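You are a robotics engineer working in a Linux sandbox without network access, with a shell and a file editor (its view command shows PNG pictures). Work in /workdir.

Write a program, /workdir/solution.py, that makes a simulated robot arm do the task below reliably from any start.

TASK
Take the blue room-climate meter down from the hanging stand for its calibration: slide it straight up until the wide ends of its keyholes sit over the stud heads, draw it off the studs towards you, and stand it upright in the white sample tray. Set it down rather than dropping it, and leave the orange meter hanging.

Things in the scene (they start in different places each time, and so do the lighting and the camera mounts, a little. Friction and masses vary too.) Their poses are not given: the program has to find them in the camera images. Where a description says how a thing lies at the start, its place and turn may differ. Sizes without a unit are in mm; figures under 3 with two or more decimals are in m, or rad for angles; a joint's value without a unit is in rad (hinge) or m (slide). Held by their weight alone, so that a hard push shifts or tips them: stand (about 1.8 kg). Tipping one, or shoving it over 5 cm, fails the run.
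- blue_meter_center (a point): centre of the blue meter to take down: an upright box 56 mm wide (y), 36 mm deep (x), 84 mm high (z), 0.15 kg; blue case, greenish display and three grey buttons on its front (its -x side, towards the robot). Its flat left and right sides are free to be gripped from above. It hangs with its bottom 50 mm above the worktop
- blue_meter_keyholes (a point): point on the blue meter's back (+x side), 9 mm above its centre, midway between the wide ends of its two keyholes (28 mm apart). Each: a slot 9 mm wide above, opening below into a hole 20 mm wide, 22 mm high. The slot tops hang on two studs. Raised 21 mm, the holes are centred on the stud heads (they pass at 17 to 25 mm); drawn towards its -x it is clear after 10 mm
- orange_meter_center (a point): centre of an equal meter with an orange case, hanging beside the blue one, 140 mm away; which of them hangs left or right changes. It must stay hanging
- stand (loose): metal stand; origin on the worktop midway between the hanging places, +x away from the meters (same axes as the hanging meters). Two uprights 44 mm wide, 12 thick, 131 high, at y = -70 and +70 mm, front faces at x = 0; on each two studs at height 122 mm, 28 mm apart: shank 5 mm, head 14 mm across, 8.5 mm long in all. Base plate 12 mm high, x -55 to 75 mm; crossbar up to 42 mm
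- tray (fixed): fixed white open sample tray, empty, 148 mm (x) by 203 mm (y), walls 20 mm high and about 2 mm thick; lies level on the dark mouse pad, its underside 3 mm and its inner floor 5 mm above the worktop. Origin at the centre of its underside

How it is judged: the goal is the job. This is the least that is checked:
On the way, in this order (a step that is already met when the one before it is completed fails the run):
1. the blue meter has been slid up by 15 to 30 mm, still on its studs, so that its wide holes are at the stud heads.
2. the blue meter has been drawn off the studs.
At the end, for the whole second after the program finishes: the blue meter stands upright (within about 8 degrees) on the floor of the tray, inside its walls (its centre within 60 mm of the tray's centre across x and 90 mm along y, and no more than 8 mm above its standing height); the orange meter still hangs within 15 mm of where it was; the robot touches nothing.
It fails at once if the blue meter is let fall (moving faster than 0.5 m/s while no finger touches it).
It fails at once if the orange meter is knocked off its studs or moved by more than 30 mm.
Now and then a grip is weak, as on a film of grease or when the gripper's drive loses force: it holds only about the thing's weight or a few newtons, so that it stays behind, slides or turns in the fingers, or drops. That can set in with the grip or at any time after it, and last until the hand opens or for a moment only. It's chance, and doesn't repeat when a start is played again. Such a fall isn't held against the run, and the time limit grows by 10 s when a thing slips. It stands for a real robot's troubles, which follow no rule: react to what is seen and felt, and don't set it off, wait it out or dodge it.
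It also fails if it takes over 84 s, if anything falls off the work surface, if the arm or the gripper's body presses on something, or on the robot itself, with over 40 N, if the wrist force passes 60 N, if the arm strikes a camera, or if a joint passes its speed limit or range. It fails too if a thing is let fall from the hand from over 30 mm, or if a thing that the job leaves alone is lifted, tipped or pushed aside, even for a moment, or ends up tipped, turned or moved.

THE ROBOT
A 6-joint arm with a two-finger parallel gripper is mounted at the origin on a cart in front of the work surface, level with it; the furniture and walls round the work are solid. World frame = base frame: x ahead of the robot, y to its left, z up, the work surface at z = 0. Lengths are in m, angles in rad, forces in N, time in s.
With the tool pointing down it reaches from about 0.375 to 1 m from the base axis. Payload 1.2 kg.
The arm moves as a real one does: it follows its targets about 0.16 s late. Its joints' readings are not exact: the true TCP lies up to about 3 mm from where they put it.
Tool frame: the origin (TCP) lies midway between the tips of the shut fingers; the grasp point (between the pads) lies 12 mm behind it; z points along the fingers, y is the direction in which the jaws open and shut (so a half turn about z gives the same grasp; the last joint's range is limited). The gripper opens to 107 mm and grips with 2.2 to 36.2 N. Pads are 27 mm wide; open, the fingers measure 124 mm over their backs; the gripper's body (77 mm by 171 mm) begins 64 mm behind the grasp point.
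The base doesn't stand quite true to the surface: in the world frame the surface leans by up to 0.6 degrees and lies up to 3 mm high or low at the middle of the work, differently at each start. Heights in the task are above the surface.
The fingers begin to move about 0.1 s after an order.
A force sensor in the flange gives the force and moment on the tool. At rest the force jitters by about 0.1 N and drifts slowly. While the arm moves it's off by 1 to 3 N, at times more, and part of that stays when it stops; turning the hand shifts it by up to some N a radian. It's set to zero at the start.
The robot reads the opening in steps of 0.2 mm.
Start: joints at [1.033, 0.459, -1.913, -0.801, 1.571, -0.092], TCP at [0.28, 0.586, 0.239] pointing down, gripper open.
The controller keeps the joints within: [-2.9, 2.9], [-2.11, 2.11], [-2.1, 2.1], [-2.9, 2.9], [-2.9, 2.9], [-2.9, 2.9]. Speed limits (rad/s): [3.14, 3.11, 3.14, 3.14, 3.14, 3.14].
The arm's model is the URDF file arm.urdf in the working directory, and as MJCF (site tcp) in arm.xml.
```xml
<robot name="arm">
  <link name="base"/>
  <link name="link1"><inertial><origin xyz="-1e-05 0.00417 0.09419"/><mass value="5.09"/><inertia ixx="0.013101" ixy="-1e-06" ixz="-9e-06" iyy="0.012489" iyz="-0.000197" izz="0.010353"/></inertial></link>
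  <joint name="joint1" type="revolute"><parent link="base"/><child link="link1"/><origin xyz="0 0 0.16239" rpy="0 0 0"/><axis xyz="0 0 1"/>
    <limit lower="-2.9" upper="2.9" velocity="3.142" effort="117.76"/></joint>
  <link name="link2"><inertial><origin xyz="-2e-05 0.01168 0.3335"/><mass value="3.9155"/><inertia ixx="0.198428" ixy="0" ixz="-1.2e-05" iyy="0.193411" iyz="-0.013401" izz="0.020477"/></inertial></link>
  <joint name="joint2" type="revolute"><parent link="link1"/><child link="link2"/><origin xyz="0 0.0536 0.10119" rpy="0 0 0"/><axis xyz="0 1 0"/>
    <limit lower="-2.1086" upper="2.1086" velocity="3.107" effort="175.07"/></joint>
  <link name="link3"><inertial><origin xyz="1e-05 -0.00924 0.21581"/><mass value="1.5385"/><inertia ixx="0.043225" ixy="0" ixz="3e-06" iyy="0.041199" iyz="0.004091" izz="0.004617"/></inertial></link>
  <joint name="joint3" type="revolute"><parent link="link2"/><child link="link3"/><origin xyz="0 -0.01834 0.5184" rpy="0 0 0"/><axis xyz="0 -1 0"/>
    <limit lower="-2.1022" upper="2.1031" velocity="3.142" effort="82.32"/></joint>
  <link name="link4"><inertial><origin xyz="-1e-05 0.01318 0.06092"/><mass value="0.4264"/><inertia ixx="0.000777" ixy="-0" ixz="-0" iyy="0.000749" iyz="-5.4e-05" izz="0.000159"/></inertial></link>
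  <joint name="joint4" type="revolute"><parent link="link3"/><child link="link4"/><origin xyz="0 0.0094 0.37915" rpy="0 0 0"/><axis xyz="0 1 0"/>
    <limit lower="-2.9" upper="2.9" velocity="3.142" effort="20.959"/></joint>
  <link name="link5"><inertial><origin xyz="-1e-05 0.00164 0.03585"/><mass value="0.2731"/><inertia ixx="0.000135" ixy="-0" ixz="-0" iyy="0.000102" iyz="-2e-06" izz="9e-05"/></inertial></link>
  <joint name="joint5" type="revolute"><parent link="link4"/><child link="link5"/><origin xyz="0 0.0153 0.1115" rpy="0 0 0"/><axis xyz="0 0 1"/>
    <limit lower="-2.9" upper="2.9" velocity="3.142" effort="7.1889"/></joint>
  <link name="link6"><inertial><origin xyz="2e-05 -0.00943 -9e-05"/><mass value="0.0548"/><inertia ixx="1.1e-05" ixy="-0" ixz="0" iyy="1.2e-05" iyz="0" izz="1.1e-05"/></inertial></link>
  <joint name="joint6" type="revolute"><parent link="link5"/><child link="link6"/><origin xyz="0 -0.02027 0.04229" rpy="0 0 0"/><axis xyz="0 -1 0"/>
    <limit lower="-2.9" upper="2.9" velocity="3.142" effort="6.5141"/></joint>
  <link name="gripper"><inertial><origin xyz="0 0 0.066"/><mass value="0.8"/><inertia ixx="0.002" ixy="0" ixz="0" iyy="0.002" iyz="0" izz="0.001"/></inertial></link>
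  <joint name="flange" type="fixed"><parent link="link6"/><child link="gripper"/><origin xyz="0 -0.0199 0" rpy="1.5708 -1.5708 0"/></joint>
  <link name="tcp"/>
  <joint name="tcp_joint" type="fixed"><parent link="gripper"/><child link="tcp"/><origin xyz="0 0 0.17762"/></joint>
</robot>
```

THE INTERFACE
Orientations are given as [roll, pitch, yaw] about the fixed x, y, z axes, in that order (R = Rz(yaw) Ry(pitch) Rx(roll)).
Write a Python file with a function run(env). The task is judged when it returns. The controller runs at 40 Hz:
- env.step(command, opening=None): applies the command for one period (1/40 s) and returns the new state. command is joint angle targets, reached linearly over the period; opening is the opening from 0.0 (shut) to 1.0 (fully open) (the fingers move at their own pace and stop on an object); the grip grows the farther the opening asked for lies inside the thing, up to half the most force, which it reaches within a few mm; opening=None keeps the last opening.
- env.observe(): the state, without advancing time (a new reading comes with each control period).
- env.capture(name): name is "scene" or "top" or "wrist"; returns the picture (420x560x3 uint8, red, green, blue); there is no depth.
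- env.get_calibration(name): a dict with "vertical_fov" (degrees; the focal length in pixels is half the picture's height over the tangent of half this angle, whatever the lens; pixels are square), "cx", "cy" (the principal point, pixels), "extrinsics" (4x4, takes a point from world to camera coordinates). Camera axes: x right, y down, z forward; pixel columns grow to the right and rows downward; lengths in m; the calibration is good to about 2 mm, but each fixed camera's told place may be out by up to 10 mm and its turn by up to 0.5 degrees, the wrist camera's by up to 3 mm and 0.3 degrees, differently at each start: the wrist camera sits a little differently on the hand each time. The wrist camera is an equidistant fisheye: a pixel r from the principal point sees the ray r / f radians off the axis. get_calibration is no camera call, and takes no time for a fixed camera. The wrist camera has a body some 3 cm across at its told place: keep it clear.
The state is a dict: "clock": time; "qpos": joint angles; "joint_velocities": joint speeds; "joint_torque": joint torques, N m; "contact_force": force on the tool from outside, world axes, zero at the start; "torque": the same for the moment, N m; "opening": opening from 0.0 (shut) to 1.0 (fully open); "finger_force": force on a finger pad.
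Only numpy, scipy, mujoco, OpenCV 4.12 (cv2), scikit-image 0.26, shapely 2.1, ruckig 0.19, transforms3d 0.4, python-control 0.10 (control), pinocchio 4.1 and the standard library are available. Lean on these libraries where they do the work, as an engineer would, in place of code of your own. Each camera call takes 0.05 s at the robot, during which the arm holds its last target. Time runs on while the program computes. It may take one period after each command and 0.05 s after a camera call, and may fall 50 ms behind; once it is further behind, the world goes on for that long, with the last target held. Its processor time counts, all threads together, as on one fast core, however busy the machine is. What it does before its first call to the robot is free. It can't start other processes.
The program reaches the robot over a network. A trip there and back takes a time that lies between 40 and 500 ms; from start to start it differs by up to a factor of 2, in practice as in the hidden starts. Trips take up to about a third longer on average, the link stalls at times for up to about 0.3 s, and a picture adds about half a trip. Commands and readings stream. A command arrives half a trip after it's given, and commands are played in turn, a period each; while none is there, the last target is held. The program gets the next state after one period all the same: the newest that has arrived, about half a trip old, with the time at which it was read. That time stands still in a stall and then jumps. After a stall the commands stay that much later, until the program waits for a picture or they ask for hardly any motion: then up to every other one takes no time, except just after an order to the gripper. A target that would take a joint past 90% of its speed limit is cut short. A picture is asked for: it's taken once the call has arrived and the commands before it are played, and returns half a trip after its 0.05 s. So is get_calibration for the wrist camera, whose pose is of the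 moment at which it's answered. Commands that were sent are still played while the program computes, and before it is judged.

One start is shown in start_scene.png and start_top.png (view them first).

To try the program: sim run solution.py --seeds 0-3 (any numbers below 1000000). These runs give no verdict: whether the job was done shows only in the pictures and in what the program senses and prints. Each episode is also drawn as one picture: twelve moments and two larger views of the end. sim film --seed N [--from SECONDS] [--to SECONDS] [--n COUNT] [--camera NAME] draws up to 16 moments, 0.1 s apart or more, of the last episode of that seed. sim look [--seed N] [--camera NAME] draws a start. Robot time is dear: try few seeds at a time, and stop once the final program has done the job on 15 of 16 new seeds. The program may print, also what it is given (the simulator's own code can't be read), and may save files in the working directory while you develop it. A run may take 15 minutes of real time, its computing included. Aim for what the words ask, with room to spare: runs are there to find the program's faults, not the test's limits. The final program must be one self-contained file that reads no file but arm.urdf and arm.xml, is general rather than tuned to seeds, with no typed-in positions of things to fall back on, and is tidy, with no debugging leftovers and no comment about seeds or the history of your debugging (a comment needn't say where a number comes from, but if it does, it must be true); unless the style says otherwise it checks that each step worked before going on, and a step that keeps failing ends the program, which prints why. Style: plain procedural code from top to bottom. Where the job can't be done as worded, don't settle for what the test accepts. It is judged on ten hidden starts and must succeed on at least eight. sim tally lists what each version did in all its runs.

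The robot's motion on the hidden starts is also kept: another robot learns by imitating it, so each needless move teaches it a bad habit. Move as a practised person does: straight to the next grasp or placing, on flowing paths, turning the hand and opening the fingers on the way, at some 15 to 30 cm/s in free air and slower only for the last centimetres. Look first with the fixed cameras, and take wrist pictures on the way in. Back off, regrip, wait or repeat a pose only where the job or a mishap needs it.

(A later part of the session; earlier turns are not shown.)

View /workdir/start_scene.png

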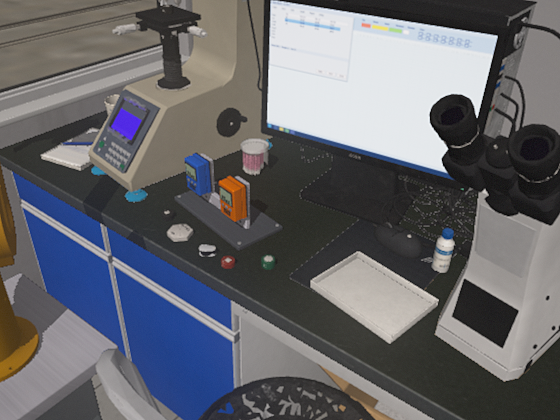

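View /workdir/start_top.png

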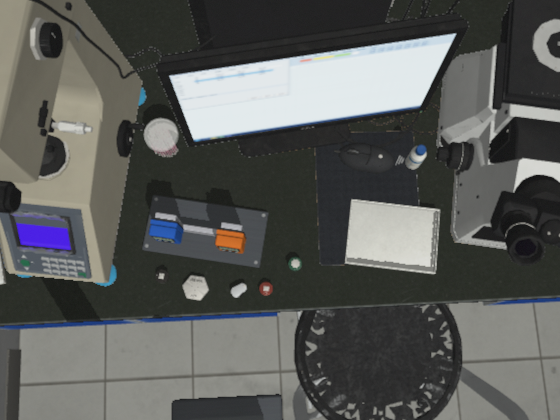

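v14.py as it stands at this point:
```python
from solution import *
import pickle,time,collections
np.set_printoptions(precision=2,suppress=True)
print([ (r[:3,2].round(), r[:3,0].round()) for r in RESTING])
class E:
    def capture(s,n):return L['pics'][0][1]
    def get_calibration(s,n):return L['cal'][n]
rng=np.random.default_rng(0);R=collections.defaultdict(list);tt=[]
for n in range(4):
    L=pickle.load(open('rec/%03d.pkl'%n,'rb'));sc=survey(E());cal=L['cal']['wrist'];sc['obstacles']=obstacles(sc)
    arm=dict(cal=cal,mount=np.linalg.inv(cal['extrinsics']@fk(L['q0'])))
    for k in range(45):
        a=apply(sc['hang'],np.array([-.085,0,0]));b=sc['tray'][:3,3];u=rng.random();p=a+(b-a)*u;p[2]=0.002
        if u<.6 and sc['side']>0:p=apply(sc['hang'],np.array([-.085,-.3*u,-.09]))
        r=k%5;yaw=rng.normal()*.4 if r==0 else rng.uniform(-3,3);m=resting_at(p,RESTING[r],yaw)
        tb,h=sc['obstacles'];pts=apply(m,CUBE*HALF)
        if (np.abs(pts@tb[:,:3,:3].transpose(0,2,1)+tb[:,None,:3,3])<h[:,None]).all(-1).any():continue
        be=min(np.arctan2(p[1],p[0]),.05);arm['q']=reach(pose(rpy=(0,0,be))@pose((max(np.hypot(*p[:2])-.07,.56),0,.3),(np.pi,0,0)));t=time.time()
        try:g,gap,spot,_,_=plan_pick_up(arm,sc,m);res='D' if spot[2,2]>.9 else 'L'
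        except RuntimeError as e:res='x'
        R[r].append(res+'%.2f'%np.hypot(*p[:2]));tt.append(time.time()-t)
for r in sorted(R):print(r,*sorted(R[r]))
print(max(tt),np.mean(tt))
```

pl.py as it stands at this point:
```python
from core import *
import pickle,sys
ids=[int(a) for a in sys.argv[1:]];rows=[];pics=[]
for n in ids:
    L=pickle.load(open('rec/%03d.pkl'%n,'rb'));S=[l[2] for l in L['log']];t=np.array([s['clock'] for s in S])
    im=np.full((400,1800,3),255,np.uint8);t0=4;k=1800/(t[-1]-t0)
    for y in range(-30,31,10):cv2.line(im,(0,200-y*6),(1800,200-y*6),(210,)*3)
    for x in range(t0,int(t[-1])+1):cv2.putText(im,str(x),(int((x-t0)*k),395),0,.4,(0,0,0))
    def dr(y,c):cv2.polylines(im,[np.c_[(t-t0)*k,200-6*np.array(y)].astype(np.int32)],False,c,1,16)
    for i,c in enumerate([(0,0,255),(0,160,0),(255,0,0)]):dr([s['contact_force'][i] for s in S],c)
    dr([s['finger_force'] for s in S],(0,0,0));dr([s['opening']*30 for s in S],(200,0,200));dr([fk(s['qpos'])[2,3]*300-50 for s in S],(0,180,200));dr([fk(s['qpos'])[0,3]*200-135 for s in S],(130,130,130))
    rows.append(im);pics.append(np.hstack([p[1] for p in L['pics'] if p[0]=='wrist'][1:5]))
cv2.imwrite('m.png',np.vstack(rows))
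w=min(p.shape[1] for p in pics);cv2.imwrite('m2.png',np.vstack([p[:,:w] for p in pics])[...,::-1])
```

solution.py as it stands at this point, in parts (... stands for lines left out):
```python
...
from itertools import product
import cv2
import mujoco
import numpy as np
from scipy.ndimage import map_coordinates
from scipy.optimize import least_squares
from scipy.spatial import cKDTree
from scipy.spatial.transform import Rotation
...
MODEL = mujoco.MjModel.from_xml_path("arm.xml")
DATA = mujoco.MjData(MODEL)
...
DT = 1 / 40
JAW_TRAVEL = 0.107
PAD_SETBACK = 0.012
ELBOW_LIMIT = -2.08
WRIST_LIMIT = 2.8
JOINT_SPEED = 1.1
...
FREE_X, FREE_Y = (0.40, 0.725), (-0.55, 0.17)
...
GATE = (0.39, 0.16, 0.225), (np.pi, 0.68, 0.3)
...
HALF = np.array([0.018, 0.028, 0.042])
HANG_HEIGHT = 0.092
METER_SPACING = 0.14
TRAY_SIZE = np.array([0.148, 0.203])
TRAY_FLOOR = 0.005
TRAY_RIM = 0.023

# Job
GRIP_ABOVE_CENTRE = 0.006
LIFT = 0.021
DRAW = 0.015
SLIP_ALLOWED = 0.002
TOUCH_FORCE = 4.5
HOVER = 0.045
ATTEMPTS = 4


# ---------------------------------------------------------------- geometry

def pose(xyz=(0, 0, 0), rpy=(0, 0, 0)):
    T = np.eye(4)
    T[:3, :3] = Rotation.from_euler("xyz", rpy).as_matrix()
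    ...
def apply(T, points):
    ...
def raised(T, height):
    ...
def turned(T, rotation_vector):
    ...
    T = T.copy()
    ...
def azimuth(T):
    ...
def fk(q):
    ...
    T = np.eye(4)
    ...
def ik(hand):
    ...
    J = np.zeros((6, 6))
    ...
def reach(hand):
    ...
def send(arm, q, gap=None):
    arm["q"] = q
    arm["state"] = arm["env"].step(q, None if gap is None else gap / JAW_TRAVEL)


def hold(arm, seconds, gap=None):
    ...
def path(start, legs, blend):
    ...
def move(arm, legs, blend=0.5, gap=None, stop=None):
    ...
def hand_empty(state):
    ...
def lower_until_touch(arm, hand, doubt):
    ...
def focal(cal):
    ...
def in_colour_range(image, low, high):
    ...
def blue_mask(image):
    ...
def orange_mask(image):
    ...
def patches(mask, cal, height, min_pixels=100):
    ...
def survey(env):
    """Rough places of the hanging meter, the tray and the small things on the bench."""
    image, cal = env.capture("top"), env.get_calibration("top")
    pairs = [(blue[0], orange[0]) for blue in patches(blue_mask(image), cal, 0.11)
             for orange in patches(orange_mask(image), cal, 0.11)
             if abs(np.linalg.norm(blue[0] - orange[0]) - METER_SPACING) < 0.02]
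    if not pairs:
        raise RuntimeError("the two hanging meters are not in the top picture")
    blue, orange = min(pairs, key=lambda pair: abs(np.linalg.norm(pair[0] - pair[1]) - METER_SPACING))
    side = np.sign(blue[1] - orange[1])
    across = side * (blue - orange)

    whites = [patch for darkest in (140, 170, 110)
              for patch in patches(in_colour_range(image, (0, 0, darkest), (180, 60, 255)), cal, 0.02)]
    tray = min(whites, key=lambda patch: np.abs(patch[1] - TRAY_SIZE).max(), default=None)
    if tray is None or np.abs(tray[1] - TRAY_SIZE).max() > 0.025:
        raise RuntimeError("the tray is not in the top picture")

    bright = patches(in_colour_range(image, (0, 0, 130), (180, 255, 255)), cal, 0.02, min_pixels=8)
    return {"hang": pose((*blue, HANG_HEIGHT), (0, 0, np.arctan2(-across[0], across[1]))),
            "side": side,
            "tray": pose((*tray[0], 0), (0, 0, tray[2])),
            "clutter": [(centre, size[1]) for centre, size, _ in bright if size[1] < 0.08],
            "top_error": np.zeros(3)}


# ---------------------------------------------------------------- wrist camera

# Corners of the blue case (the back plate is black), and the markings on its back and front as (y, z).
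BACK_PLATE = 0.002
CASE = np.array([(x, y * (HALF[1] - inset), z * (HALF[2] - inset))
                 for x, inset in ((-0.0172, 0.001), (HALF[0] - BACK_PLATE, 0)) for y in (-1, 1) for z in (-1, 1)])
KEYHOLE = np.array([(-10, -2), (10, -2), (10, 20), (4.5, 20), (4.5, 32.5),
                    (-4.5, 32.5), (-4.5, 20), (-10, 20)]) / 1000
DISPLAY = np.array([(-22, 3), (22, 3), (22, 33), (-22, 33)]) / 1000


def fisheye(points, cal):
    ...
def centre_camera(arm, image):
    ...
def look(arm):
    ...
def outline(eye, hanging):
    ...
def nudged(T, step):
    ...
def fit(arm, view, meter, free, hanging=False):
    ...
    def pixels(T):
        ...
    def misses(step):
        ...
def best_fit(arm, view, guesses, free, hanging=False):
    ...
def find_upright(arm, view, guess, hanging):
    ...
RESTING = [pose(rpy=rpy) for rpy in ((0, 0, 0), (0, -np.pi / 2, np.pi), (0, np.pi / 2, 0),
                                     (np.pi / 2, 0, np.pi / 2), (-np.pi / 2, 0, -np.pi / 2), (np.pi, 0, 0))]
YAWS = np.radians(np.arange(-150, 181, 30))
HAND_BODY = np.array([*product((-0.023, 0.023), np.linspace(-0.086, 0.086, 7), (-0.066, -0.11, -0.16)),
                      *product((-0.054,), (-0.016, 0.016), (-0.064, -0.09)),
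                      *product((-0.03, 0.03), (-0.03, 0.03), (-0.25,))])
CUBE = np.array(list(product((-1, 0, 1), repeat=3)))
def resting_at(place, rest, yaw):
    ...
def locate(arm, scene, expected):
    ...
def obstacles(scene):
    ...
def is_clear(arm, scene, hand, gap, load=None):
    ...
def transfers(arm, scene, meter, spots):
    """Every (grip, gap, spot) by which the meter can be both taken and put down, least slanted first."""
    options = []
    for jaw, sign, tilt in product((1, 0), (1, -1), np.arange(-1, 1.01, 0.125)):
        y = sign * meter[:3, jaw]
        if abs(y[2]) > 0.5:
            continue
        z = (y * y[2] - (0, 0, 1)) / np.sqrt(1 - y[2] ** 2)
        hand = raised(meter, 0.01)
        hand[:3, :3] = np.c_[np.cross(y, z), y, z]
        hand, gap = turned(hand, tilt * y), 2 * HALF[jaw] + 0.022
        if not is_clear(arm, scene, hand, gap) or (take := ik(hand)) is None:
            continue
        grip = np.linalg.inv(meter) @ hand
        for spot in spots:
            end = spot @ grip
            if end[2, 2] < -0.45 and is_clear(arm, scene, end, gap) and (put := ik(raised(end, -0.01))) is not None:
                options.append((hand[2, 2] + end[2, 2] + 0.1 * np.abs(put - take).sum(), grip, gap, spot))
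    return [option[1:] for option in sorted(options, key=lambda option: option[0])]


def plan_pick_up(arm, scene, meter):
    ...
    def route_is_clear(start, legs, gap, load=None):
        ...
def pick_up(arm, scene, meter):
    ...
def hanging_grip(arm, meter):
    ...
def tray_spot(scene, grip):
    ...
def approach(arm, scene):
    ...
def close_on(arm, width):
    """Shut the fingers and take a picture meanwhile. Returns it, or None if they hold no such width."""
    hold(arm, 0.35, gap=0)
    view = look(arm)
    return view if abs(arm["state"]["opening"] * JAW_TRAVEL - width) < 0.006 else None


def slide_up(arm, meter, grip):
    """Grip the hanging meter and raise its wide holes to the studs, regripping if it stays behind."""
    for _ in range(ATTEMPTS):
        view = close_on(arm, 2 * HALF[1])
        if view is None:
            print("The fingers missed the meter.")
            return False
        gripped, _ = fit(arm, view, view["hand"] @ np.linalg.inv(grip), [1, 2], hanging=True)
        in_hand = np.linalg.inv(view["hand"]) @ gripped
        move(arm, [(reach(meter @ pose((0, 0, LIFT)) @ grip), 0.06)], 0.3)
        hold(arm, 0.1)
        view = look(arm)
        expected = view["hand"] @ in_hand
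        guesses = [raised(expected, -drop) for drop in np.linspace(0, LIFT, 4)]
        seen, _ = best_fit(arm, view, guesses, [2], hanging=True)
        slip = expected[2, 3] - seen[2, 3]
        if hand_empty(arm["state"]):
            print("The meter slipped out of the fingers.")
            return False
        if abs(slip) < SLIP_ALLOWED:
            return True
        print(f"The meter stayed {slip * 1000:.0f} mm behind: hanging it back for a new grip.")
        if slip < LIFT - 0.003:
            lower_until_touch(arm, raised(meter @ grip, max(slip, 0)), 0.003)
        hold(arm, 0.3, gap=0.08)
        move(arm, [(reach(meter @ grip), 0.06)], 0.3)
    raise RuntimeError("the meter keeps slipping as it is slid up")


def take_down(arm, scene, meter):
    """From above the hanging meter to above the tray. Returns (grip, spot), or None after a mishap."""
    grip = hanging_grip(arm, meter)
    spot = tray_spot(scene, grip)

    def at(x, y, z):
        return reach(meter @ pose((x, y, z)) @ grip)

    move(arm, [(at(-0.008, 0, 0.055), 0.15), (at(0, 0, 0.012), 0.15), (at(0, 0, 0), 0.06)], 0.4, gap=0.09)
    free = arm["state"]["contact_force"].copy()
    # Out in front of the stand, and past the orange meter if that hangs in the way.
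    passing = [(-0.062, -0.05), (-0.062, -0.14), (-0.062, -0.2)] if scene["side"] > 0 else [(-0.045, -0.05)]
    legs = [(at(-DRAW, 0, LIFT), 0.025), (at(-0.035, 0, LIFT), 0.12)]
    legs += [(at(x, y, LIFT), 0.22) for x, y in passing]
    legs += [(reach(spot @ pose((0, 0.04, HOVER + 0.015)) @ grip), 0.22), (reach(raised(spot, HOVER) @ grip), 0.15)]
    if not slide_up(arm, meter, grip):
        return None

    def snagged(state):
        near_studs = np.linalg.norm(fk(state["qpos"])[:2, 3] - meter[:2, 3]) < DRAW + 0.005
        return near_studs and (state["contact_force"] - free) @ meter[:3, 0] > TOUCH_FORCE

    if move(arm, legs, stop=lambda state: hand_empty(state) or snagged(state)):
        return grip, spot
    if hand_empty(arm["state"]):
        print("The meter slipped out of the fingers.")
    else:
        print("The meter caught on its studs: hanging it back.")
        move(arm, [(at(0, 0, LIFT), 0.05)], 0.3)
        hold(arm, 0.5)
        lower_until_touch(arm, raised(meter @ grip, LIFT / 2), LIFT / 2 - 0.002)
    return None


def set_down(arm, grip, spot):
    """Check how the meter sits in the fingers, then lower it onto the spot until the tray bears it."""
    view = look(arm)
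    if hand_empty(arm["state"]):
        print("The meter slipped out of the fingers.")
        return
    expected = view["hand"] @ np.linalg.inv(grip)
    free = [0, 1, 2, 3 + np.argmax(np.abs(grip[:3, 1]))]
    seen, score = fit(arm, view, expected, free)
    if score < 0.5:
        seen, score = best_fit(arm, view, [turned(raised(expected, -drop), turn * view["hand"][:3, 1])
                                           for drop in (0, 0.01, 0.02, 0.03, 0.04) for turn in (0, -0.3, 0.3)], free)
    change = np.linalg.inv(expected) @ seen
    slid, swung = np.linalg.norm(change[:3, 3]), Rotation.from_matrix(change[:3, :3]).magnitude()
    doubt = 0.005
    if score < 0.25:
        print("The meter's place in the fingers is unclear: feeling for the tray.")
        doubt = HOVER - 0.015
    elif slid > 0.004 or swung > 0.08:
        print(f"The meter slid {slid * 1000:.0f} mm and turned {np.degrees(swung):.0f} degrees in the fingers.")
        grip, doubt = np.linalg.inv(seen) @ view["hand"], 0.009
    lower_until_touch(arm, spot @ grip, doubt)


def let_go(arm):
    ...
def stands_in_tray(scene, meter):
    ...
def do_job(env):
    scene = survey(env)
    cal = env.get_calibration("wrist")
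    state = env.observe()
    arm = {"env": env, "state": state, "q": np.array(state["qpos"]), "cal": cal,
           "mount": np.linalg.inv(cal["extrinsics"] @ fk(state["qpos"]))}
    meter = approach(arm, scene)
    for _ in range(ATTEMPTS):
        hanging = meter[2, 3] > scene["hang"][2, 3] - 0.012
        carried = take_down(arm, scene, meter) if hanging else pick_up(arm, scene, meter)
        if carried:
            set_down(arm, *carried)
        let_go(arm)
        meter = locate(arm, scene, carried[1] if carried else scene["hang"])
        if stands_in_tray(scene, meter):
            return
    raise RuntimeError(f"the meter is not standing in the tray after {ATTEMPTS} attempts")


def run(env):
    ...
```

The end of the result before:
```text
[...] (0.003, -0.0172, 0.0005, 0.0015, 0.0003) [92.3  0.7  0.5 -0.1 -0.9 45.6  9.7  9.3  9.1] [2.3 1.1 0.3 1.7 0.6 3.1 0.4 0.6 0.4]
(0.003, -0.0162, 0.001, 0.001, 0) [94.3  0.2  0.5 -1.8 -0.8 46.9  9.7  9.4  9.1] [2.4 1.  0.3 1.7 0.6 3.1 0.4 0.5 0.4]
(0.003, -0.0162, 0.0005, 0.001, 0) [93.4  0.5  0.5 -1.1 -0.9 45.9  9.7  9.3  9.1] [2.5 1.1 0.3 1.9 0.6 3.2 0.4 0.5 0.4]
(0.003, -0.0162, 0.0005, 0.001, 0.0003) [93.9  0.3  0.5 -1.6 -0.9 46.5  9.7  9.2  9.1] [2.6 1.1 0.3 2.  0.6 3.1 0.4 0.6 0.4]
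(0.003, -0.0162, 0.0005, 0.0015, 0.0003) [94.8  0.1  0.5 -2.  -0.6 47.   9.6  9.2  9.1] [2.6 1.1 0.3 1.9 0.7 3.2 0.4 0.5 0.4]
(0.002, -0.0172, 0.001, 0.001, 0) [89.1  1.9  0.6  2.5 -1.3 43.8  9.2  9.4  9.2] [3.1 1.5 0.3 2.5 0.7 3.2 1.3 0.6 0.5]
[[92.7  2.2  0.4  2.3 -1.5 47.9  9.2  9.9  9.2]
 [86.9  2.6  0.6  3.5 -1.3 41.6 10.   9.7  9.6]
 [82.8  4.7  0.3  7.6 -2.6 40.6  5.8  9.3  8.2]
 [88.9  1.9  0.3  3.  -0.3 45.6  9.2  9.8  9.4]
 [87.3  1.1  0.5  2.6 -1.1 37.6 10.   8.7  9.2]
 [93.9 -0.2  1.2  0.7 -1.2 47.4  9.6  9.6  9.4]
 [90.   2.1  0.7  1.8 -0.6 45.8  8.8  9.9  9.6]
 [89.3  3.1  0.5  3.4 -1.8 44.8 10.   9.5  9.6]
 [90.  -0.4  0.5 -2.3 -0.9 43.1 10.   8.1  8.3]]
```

```bash
cd /workdir; python3 - <<'E'
s=open('solution.py').read()
s=s.replace("((-0.0172, 0.001), (HALF","((-0.0162, 0.001), (HALF").replace("slid > 0.004 or swung > 0.08","slid > 0.005 or swung > 0.09")
s=s.replace('''    for jaw, sign, tilt in product((1, 0), (1, -1), np.arange(-1, 1.01, 0.125)):
''','''    heights = (0.01, 0.028) if abs(meter[2, 2]) > 0.9 else (0.01,)
    for jaw, sign, height, tilt in product((1, 0), (1, -1), heights, np.arange(-1, 1.01, 0.125)):
''').replace("hand = raised(meter, 0.01)","hand = raised(meter, height)").replace("options.append((hand[2, 2] + end[2, 2] + 0.1 * np.abs(put - take).sum(), grip, gap, spot))","cost = hand[2, 2] + end[2, 2] + 0.1 * np.abs(put - take).sum() + 10 * height\n                options.append((cost, grip, gap, spot))")
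open('solution.py','w').write(s)
E
sed -i "s/range(4)/[0,1,2,3,4,5,6,8,9]/; s/res='x'/res='x%d'%len(transfers(arm,sc,m,[raised(m,.1)]))+'_'/" v14.py; OPENBLAS_NUM_THREADS=1 python3 v14.py
```

```text
[(array([0., 0., 1.]), array([1., 0., 0.])), (array([ 1., -0.,  0.]), array([-0.,  0.,  1.])), (array([1., 0., 0.]), array([ 0.,  0., -1.])), (array([ 1., -0.,  0.]), array([0., 1., 0.])), (array([1., 0., 0.]), array([ 0., -1.,  0.])), (array([ 0., -0., -1.]), array([1., 0., 0.]))]
0 D0.49 D0.52 D0.52 D0.52 D0.53 D0.53 D0.54 D0.54 D0.54 D0.57 D0.57 D0.58 D0.59 D0.59 D0.60 D0.60 D0.60 D0.60 D0.61 D0.61 D0.61 D0.61 D0.62 D0.62 D0.62 D0.62 D0.63 D0.63 D0.63 D0.64 D0.64 D0.65 D0.65 D0.66 D0.66 D0.67 D0.68 D0.69 D0.69 D0.71 x0_0.49 x0_0.52 x0_0.52 x0_0.54
1 D0.61 D0.61 D0.62 D0.62 D0.63 D0.63 D0.66 D0.66 D0.66 D0.66 D0.66 D0.66 D0.66 D0.67 D0.67 D0.69 L0.57 L0.61 L0.62 L0.64 L0.66 L0.66 L0.69 x0_0.52 x0_0.54 x0_0.58 x0_0.64 x0_0.65
2 D0.58 D0.59 D0.59 D0.61 D0.61 D0.63 D0.66 D0.66 D0.67 D0.67 D0.69 L0.62 L0.64 L0.66 L0.67 x0_0.51 x0_0.51 x0_0.53 x0_0.54 x0_0.54 x0_0.54 x0_0.54 x0_0.54 x0_0.54 x0_0.55 x0_0.57 x0_0.57 x0_0.59 x0_0.61 x0_0.62 x0_0.62 x0_0.63 x0_0.63 x0_0.65
3 D0.61 D0.62 D0.63 D0.63 D0.63 D0.64 D0.65 D0.65 D0.65 D0.66 D0.68 D0.68 D0.69 L0.58 L0.58 L0.58 L0.59 L0.61 L0.61 L0.61 L0.61 L0.62 L0.62 L0.63 L0.63 L0.64 L0.65 L0.69 x0_0.53 x0_0.53 x0_0.53 x0_0.54 x0_0.54 x0_0.55 x0_0.56 x0_0.59 x1_0.60
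4 D0.57 D0.62 D0.62 D0.62 D0.63 D0.64 D0.64 D0.64 D0.65 D0.65 D0.66 D0.67 D0.67 D0.68 D0.68 L0.62 L0.62 L0.62 L0.63 L0.63 L0.64 L0.64 L0.66 L0.66 L0.69 x0_0.49 x0_0.50 x0_0.51 x0_0.52 x0_0.54 x0_0.54 x0_0.54 x0_0.54 x0_0.58 x0_0.60 x2_0.60
0.43793416023254395 0.09882239256491208
```

```bash
cd /workdir; cat > h_slip.py <<'E'

_move=move;_n=[0]
def move(arm,legs,blend=.5,gap=None,stop=None):
    if len(legs)==1 and legs[0][1]==.06 and blend==.3 and arm['state']['opening']<.6 and _n[0]<2 and fk(legs[0][0])[2,3]>fk(arm['q'])[2,3]+.015:
        _n[0]+=1
        for i,q in enumerate(path(arm['q'],legs,blend)):
            send(arm,q,0.058 if i<(30 if _n[0]==1 else 7) else 0)
        hold(arm,.1,0);return True
    return _move(arm,legs,blend,gap,stop)
E
cat > h_snag.py <<'E'

_td=take_down;_n=[0]
def take_down(*a):
    global LIFT
    LIFT=.011 if _n[0]==0 else .021;_n[0]+=1
    return _td(*a)
E
cat > h_lay.py <<'E'

_dj=do_job;_loc=locate;_n=[0]
def locate(arm,scene,expected):
    m=_loc(arm,scene,expected);print('t',round(arm['state']['clock'],1),'located',m[:3,3].round(3),'up',m[:3,2].round(2),'back',m[:3,0].round(2))
    if _n[0]==0:
        _n[0]=1;scene['obstacles']=obstacles(scene);rest,yaws,off=CASES[int(scene['tray'][0,3]*1e9)%1]
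        c=apply(scene['tray'],np.array(off));spots=[resting_at(c,RESTING[rest],y) for y in yaws]
        grip,gap,spot=transfers(arm,scene,m,spots)[0];h=m@grip;e=spot@grip
        print('staging',spot[:3,3].round(3),'up',spot[:3,2].round(2),'back',spot[:3,0].round(2))
        move(arm,[(reach(raised(h,.13)),.25),(reach(raised(h,.02)),.15),(reach(h),.06)],.4,gap=gap);close_on(arm,0)
        move(arm,[(reach(raised(h,.08)),.15),(reach(raised(e,.1)),.2),(reach(raised(e,HOVER)),.15)]);set_down(arm,grip,spot);let_go(arm)
        return locate(arm,scene,scene['hang'])
    return m
E
cat solution.py h_slip.py rec.py > d1.py; cat solution.py h_snag.py rec.py > d2.py
(cat solution.py; echo "CASES=[(1,[2.2,2.5,-2.2,-2.5,1.9],(0,0.02,.005))]"; cat h_lay.py rec.py) > d3.py
(cat solution.py; echo "CASES=[(2,[0,.3,-.3,-.6],(0,0.02,.005))]"; cat h_lay.py rec.py) > d4.py
sim run d1.py --seeds 9,10; sim run d2.py --seeds 11; sim run d3.py --seeds 0; sim run d4.py --seeds 2
```

```text
seed 9: ran (23.5 s)
  peaks (forces smoothed over 0.04 s; joint_speed as a share of its limit): {'wrist_N': 28.43, 'joint_speed': 0.22}
  printed:
    The meter stayed 19 mm behind: hanging it back for a new grip.
    The meter stayed 2 mm behind: hanging it back for a new grip.
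    The blue meter stands in the tray.
    rec 10
seed 10: ran (21.46 s)
  peaks (forces smoothed over 0.04 s; joint_speed as a share of its limit): {'wrist_N': 24.14, 'joint_speed': 0.17}
  printed:
    The meter stayed 21 mm behind: hanging it back for a new grip.
    The meter stayed 3 mm behind: hanging it back for a new grip.
    The meter stayed 13 mm behind: hanging it back for a new grip.
    The meter stayed 21 mm behind: hanging it back for a new grip.
    Stopped: the meter keeps slipping as it is slid up.
    rec 11
seed 9 drawn, picture: /workdir/pics/film_37_9.png
seed 10 drawn, picture: /workdir/pics/film_37_10.png
2 run
seed 11: ran (23.42 s)
  peaks (forces smoothed over 0.04 s; joint_speed as a share of its limit): {'wrist_N': 15.19, 'joint_speed': 0.17}
  printed:
    The meter caught on its studs: hanging it back.
    The blue meter stands in the tray.
    rec 12
seed 11 drawn, picture: /workdir/pics/film_38_11.png
1 run
seed 0: ran (16.63 s, 0.07 s of it while the program computed)
  peaks (forces smoothed over 0.04 s; joint_speed as a share of its limit): {'wrist_N': 18.14, 'joint_speed': 0.18}
  printed:
    Traceback (most recent call last):
      File "/workdir/d3.py", line 688, in run
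        try:_run(E())
            ~~~~^^^^^
      File "/workdir/d3.py", line 656, in run
        do_job(env)
        ~~~~~~^^^^^
      File "/workdir/d3.py", line 648, in do_job
        meter = locate(arm, scene, carried[1] if carried else scene["hang"])
      File "/workdir/d3.py", line 668, in locate
        grip,gap,spot=transfers(arm,scene,m,spots)[0];h=m@grip;e=spot@grip
                      ~~~~~~~~~~~~~~~~~~~~~~~~~~~~^^^
    IndexError: list index out of range
    t 15.1 located [ 0.525 -0.419  0.049] up [0. 0. 1.] back [1. 0. 0.]
    rec 13
seed 0 drawn, picture: /workdir/pics/film_39_0.png
1 run
seed 2: ran (17.18 s, 0.07 s of it while the program computed)
  peaks (forces smoothed over 0.04 s; joint_speed as a share of its limit): {'wrist_N': 17.47, 'joint_speed': 0.26}
  printed:
    Traceback (most recent call last):
      File "/workdir/d4.py", line 688, in run
        try:_run(E())
            ~~~~^^^^^
      File "/workdir/d4.py", line 656, in run
        do_job(env)
        ~~~~~~^^^^^
      File "/workdir/d4.py", line 648, in do_job
        meter = locate(arm, scene, carried[1] if carried else scene["hang"])
      File "/workdir/d4.py", line 668, in locate
        grip,gap,spot=transfers(arm,scene,m,spots)[0];h=m@grip;e=spot@grip
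                      ~~~~~~~~~~~~~~~~~~~~~~~~~~~~^^^
    IndexError: list index out of range
    t 15.7 located [ 0.506 -0.395  0.042] up [0. 0. 1.] back [1. 0. 0.]
    rec 14
seed 2 drawn, picture: /workdir/pics/film_40_2.png
1 run
```

```bash
cd /workdir; python3 pl.py 10 11 12; python3 -c "
import pickle,cv2,numpy as np
P=[p[1][100:400,130:480] for p in pickle.load(open('rec/011.pkl','rb'))['pics'][2:]]
cv2.imwrite('m2.png',np.vstack([np.hstack(P[::2]),np.hstack(P[1::2])])[...,::-1])"
```

View /workdir/m.png

View /workdir/m2.png

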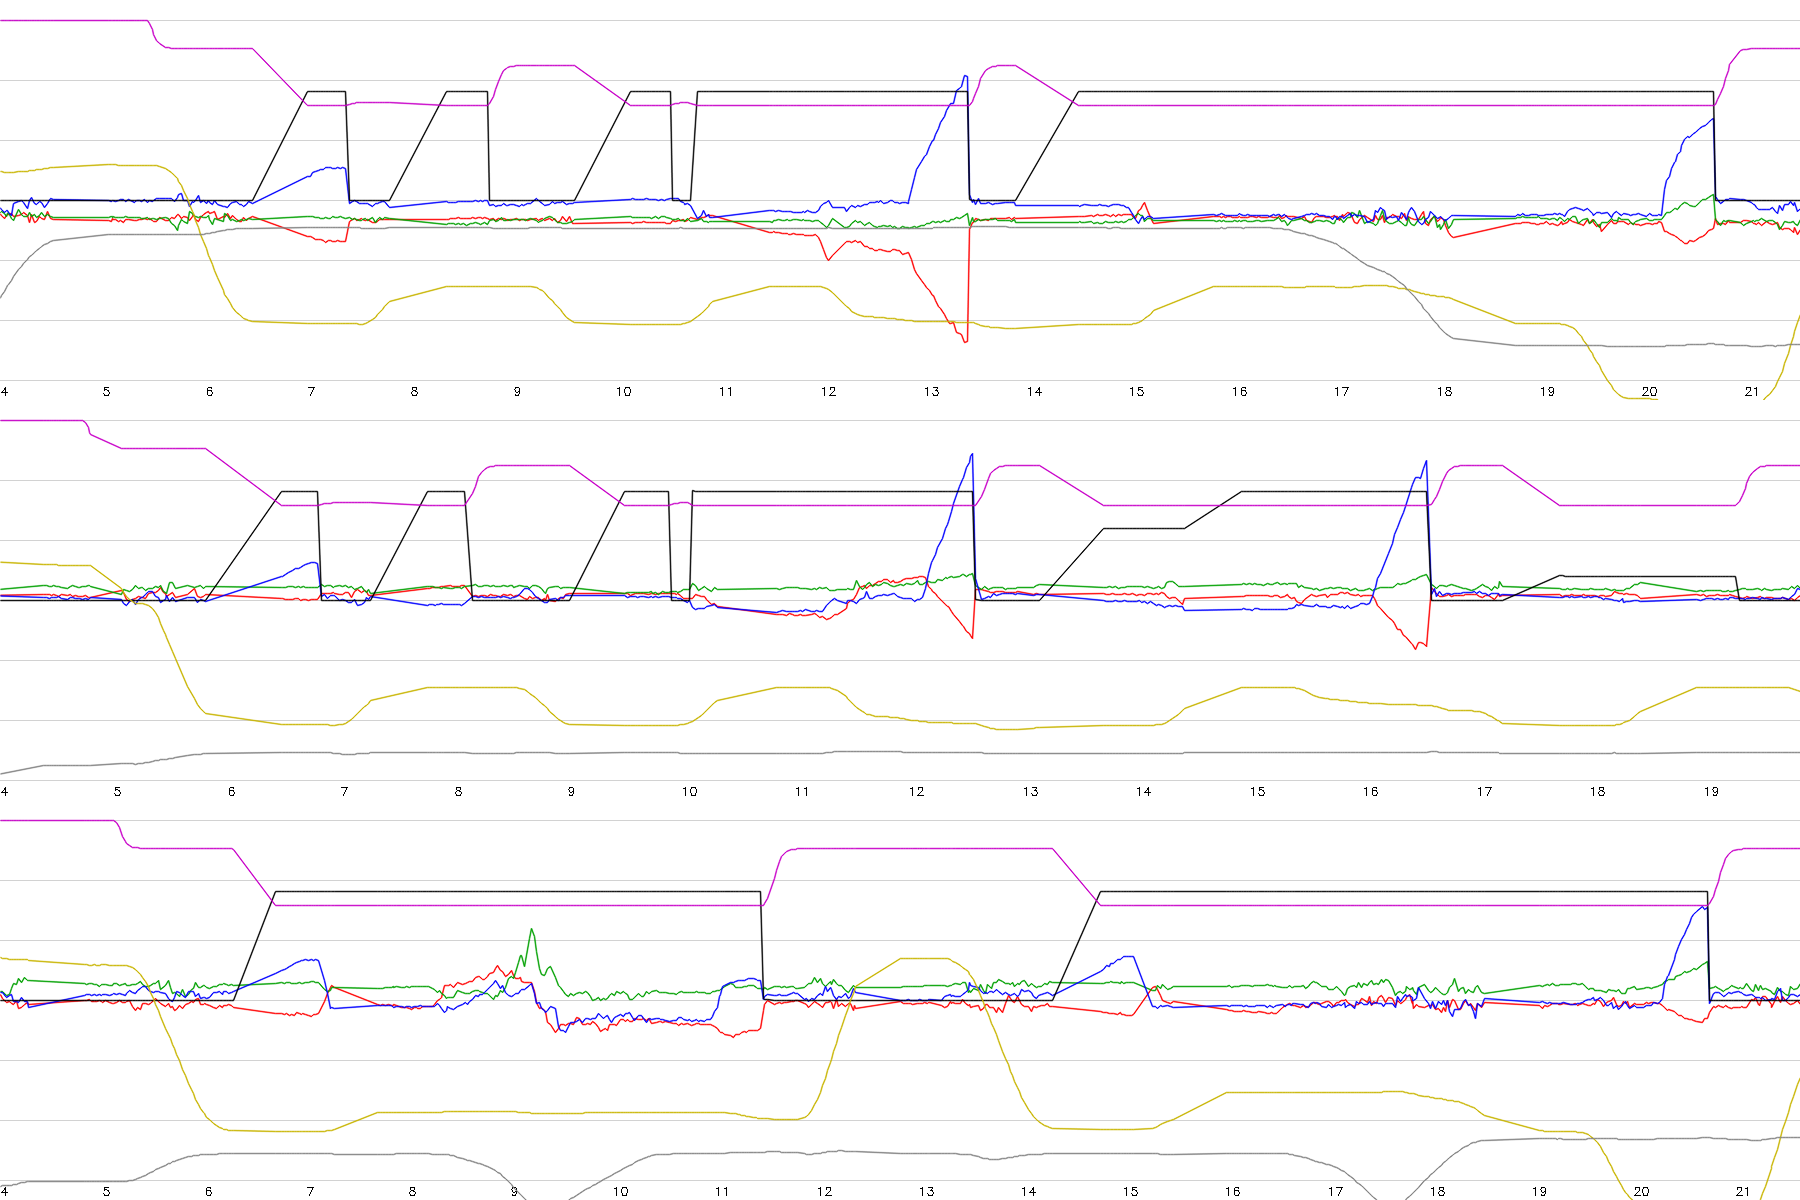

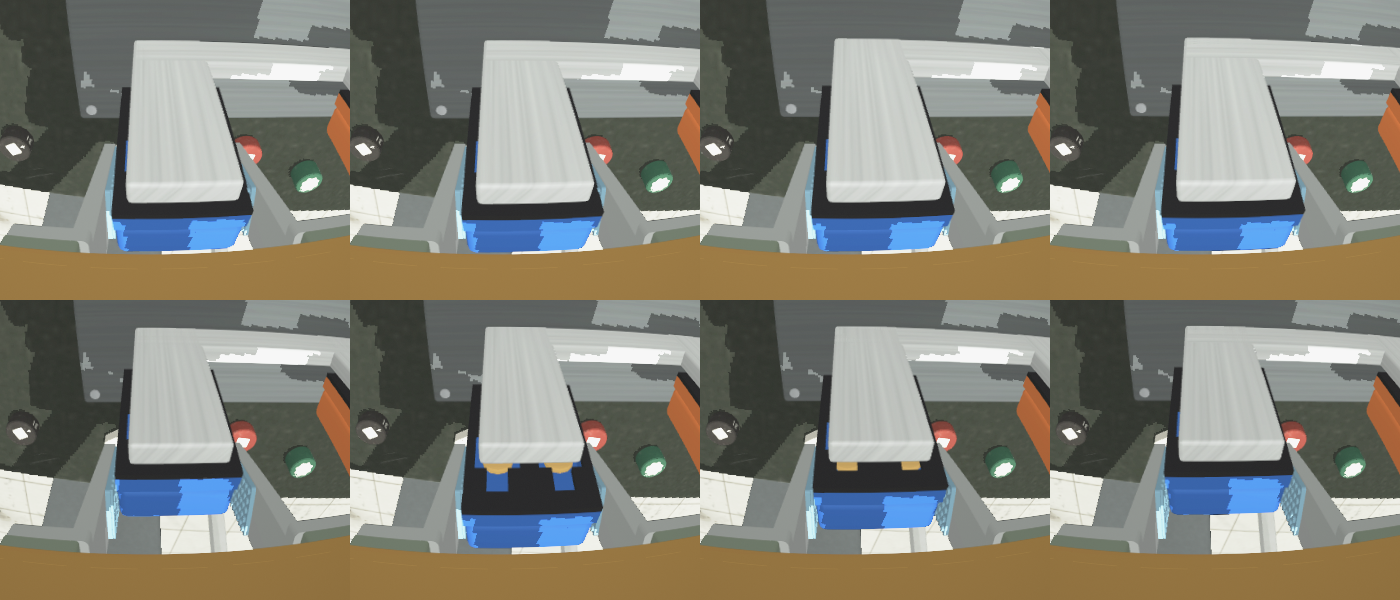

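```bash
cd /workdir; cat > v16.py <<'E'
from solution import *
import pickle,sys
for n in map(int,sys.argv[1:]):
    L=pickle.load(open('rec/%03d.pkl'%n,'rb'));P=L['pics'];S=[l[2] for l in L['log']]
    i=[k for k,l in enumerate(L['log']) if l[1]==0][0];free=S[i-1]['contact_force'];avg=np.median([s['contact_force'] for s in S[i-12:i]],0)
    H=fk(P[3][2]['qpos']);ax=np.array([-H[1,1],H[0,1],0]);w=[s for s in S[P[3][3]:P[3][3]+90] if np.linalg.norm(fk(s['qpos'])[:2,3]-H[:2,3])<.02]
    f=np.array([s['contact_force'] for s in w]);print(n,'max vs free %.1f vs avg %.1f, at lifted %.1f'%(((f-free)@ax).max(),((f-avg)@ax).max(),(P[3][2]['contact_force']-avg)@ax),((f-avg)@ax)[::5].round(1))
E
python3 v16.py 4 5 6 7 8 9 13 14 12
```

```text
4 max vs free 1.8 vs avg 1.1, at lifted 0.3 [-0.1  0.4  0.5  0.5  0.3  0.4  0.6  0.1 -0.3  0.4  1. ]
5 max vs free 0.9 vs avg 0.9, at lifted -0.7 [-0.5 -0.6 -0.8 -0.7 -0.8 -0.5  0.3 -0.2  0.1  0.5  0.1]
6 max vs free 1.0 vs avg 0.5, at lifted -0.3 [-0.6 -0.3 -0.5 -0.4 -0.3 -0.4 -0.4 -0.2 -0.4  0.4 -0. ]
7 max vs free 2.0 vs avg 1.3, at lifted 0.1 [ 0.3  0.1  0.3  0.2  0.1  0.2 -0.   0.3  0.3  0.4  0.1  0.4]
8 max vs free 1.1 vs avg 1.1, at lifted -0.3 [-0.3 -0.7 -0.9 -0.9 -1.2 -1.  -0.   0.6  0.8  0.7  0.7 -0. ]
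9 max vs free -0.8 vs avg -0.2, at lifted -1.3 [-1.2 -1.4 -1.3 -1.3 -1.4 -0.9 -0.3 -1.2 -0.3 -0.2 -0.4]
13 max vs free 0.4 vs avg 0.3, at lifted -0.7 [-0.5 -0.7 -0.8 -0.7 -0.8 -0.7 -0.8 -0.9 -0.8  0.2 -0.9]
14 max vs free 2.6 vs avg 1.6, at lifted -1.2 [-1.5 -1.8 -1.7 -2.1 -2.2 -2.   1.6  0.8  1.4  1.4  0.1]
12 max vs free 5.7 vs avg 6.4, at lifted -0.2 [-0.1 -0.3 -0.6 -0.7 -0.5  1.2  3.5  3.7  4.5  5.5]
```

```bash
cd /workdir; python3 - <<'E'
s=open('solution.py').read()
a=s.index("def slide_up(");b=s.index("def take_down(")
s=s[:a]+'''def measure_slip(arm, in_hand):
    """How far the meter on its studs sits below the place `in_hand` where it was gripped."""
    view = look(arm)
    expected = view["hand"] @ in_hand
    guesses = [raised(expected, -drop) for drop in np.linspace(0, LIFT, 4)]
    return expected[2, 3] - best_fit(arm, view, guesses, [2], hanging=True)[0][2, 3]


def hang_back(arm, hand, slip):
    """Lower the raised meter to just above its seat on the studs."""
    move(arm, [(reach(raised(hand, np.clip(slip + 0.002, 0, LIFT))), 0.04)], 0.3)
    hold(arm, 0.1)


def slide_up(arm, meter, grip):
    """Grip the hanging meter and raise its wide holes to the studs, regripping if the hold is weak.

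    Returns the meter's pose in the hand, or None if the fingers lost it.
    """
    hand = meter @ grip
    for _ in range(GRIP_ATTEMPTS):
        view = close_on(arm, 2 * HALF[1])
        if view is None:
            return None
        if arm["state"]["finger_force"] < FIRM_GRIP:
            print("The grip is weak: taking a new one.")
        else:
            gripped, _ = fit(arm, view, view["hand"] @ np.linalg.inv(grip), [1, 2], hanging=True)
            in_hand = np.linalg.inv(view["hand"]) @ gripped
            move(arm, [(reach(meter @ pose((0, 0, LIFT)) @ grip), 0.06)], 0.3)
            hold(arm, 0.1)
            slip = measure_slip(arm, in_hand)
            if hand_empty(arm["state"]):
                return None
            if abs(slip) < SLIP_ALLOWED and arm["state"]["finger_force"] >= FIRM_GRIP:
                return in_hand
            print(f"The grip gave way ({slip * 1000:.0f} mm of slip): hanging the meter back for a new one.")
            hang_back(arm, hand, slip)
        hold(arm, 0.25, gap=OPEN_GAP)
        move(arm, [(reach(hand), 0.06)], 0.3)
    raise RuntimeError("the grip on the hanging meter keeps giving way")


'''+s[b:]
s=s.replace('''    free = arm["state"]["contact_force"].copy()
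    # Out''','''    free = np.median(arm["forces"][-12:], axis=0)
    # Out''')
s=s.replace('''    if not slide_up(arm, meter, grip):
        return None
''','''    in_hand = slide_up(arm, meter, grip)
    if in_hand is None:
        print("The fingers did not keep hold of the meter.")
        return None
''')
s=s.replace("@ meter[:3, 0] > TOUCH_FORCE","@ meter[:3, 0] > SNAG_FORCE")
s=s.replace('''        hold(arm, 0.5)
        lower_until_touch(arm, raised(meter @ grip, LIFT / 2), LIFT / 2 - 0.002)
''','''        hold(arm, 0.1)
        hang_back(arm, meter @ grip, measure_slip(arm, in_hand))
''')
s=s.replace("TOUCH_FORCE = 4.5\n","OPEN_GAP = 0.09\nFIRM_GRIP = 14.0\nSNAG_FORCE = 3.2\nTOUCH_FORCE = 4.5\n").replace("ATTEMPTS = 4\n","GRIP_ATTEMPTS = 6\nATTEMPTS = 5\n").replace("gap=0.09)","gap=OPEN_GAP)")
s=s.replace('''gap / JAW_TRAVEL)
''','''gap / JAW_TRAVEL)
    arm["forces"].append(np.array(arm["state"]["contact_force"]))
''',1).replace('"cal": cal,\n','"forces": [], "cal": cal,\n')
open('solution.py','w').write(s)
E
cat >> h_lay.py <<'E'
_ts=tray_spot
def tray_spot(scene,grip): return _ts(scene,grip)@pose(rpy=(0,0,YAW0))
E
sed -i 's/grip,gap,spot=transfers(arm,scene,m,spots)\[0\]/grip,gap,spot=next(t[0] for t in (transfers(arm,scene,m,[p]) for p in spots) if t)/' h_lay.py
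(cat solution.py; echo "YAW0=.8;CASES=[(1,[2.5,-2.5,2.2,-2.2,1.9,-1.9,1.5,1,.5,0,-.5,-1,-1.5],(0,0.02,.005))]"; cat h_lay.py rec.py) > d3.py
(cat solution.py; echo "YAW0=.8;CASES=[(2,[0,.3,-.3,-.6,.6,1,-1,1.5,-1.5,2,-2,2.5,-2.5],(0,0.02,.005))]"; cat h_lay.py rec.py) > d4.py
cat solution.py h_snag.py rec.py > d2.py
sim run d2.py --seeds 12 & sim run d3.py --seeds 0 ; sim run d4.py --seeds 2; wait
```

```text
seed 0: ran (17.52 s, 0.63 s of it while the program computed)
  peaks (forces smoothed over 0.04 s; joint_speed as a share of its limit): {'wrist_N': 16.76, 'joint_speed': 0.35}
  printed:
    Traceback (most recent call last):
      File "/workdir/d3.py", line 711, in run
        try:_run(E())
            ~~~~^^^^^
      File "/workdir/d3.py", line 677, in run
        do_job(env)
        ~~~~~~^^^^^
      File "/workdir/d3.py", line 669, in do_job
        meter = locate(arm, scene, carried[1] if carried else scene["hang"])
      File "/workdir/d3.py", line 689, in locate
        grip,gap,spot=next(t[0] for t in (transfers(arm,scene,m,[p]) for p in spots) if t);h=m@grip;e=spot@grip
                      ~~~~^^^^^^^^^^^^^^^^^^^^^^^^^^^^^^^^^^^^^^^^^^^^^^^^^^^^^^^^^^^^^^^^
    StopIteration
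    t 15.4 located [ 0.524 -0.42   0.048] up [0. 0. 1.] back [0.7  0.71 0.  ]
    rec 15
seed 0 drawn, picture: /workdir/pics/film_41_0.png
1 run
seed 12: ran (25.57 s)
  peaks (forces smoothed over 0.04 s; joint_speed as a share of its limit): {'wrist_N': 17.1, 'joint_speed': 0.17}
  printed:
    The meter caught on its studs: hanging it back.
    The blue meter stands in the tray.
    rec 16
seed 12 drawn, picture: /workdir/pics/film_42_12.png
1 run
seed 2: ran (17.99 s, 0.57 s of it while the program computed)
  peaks (forces smoothed over 0.04 s; joint_speed as a share of its limit): {'wrist_N': 17.43, 'joint_speed': 0.35}
  printed:
    Traceback (most recent call last):
      File "/workdir/d4.py", line 711, in run
        try:_run(E())
            ~~~~^^^^^
      File "/workdir/d4.py", line 677, in run
        do_job(env)
        ~~~~~~^^^^^
      File "/workdir/d4.py", line 669, in do_job
        meter = locate(arm, scene, carried[1] if carried else scene["hang"])
      File "/workdir/d4.py", line 689, in locate
        grip,gap,spot=next(t[0] for t in (transfers(arm,scene,m,[p]) for p in spots) if t);h=m@grip;e=spot@grip
                      ~~~~^^^^^^^^^^^^^^^^^^^^^^^^^^^^^^^^^^^^^^^^^^^^^^^^^^^^^^^^^^^^^^^^
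    StopIteration
    t 15.9 located [ 0.506 -0.394  0.044] up [0. 0. 1.] back [0.7  0.71 0.  ]
    rec 17
seed 2 drawn, picture: /workdir/pics/film_43_2.png
1 run
```

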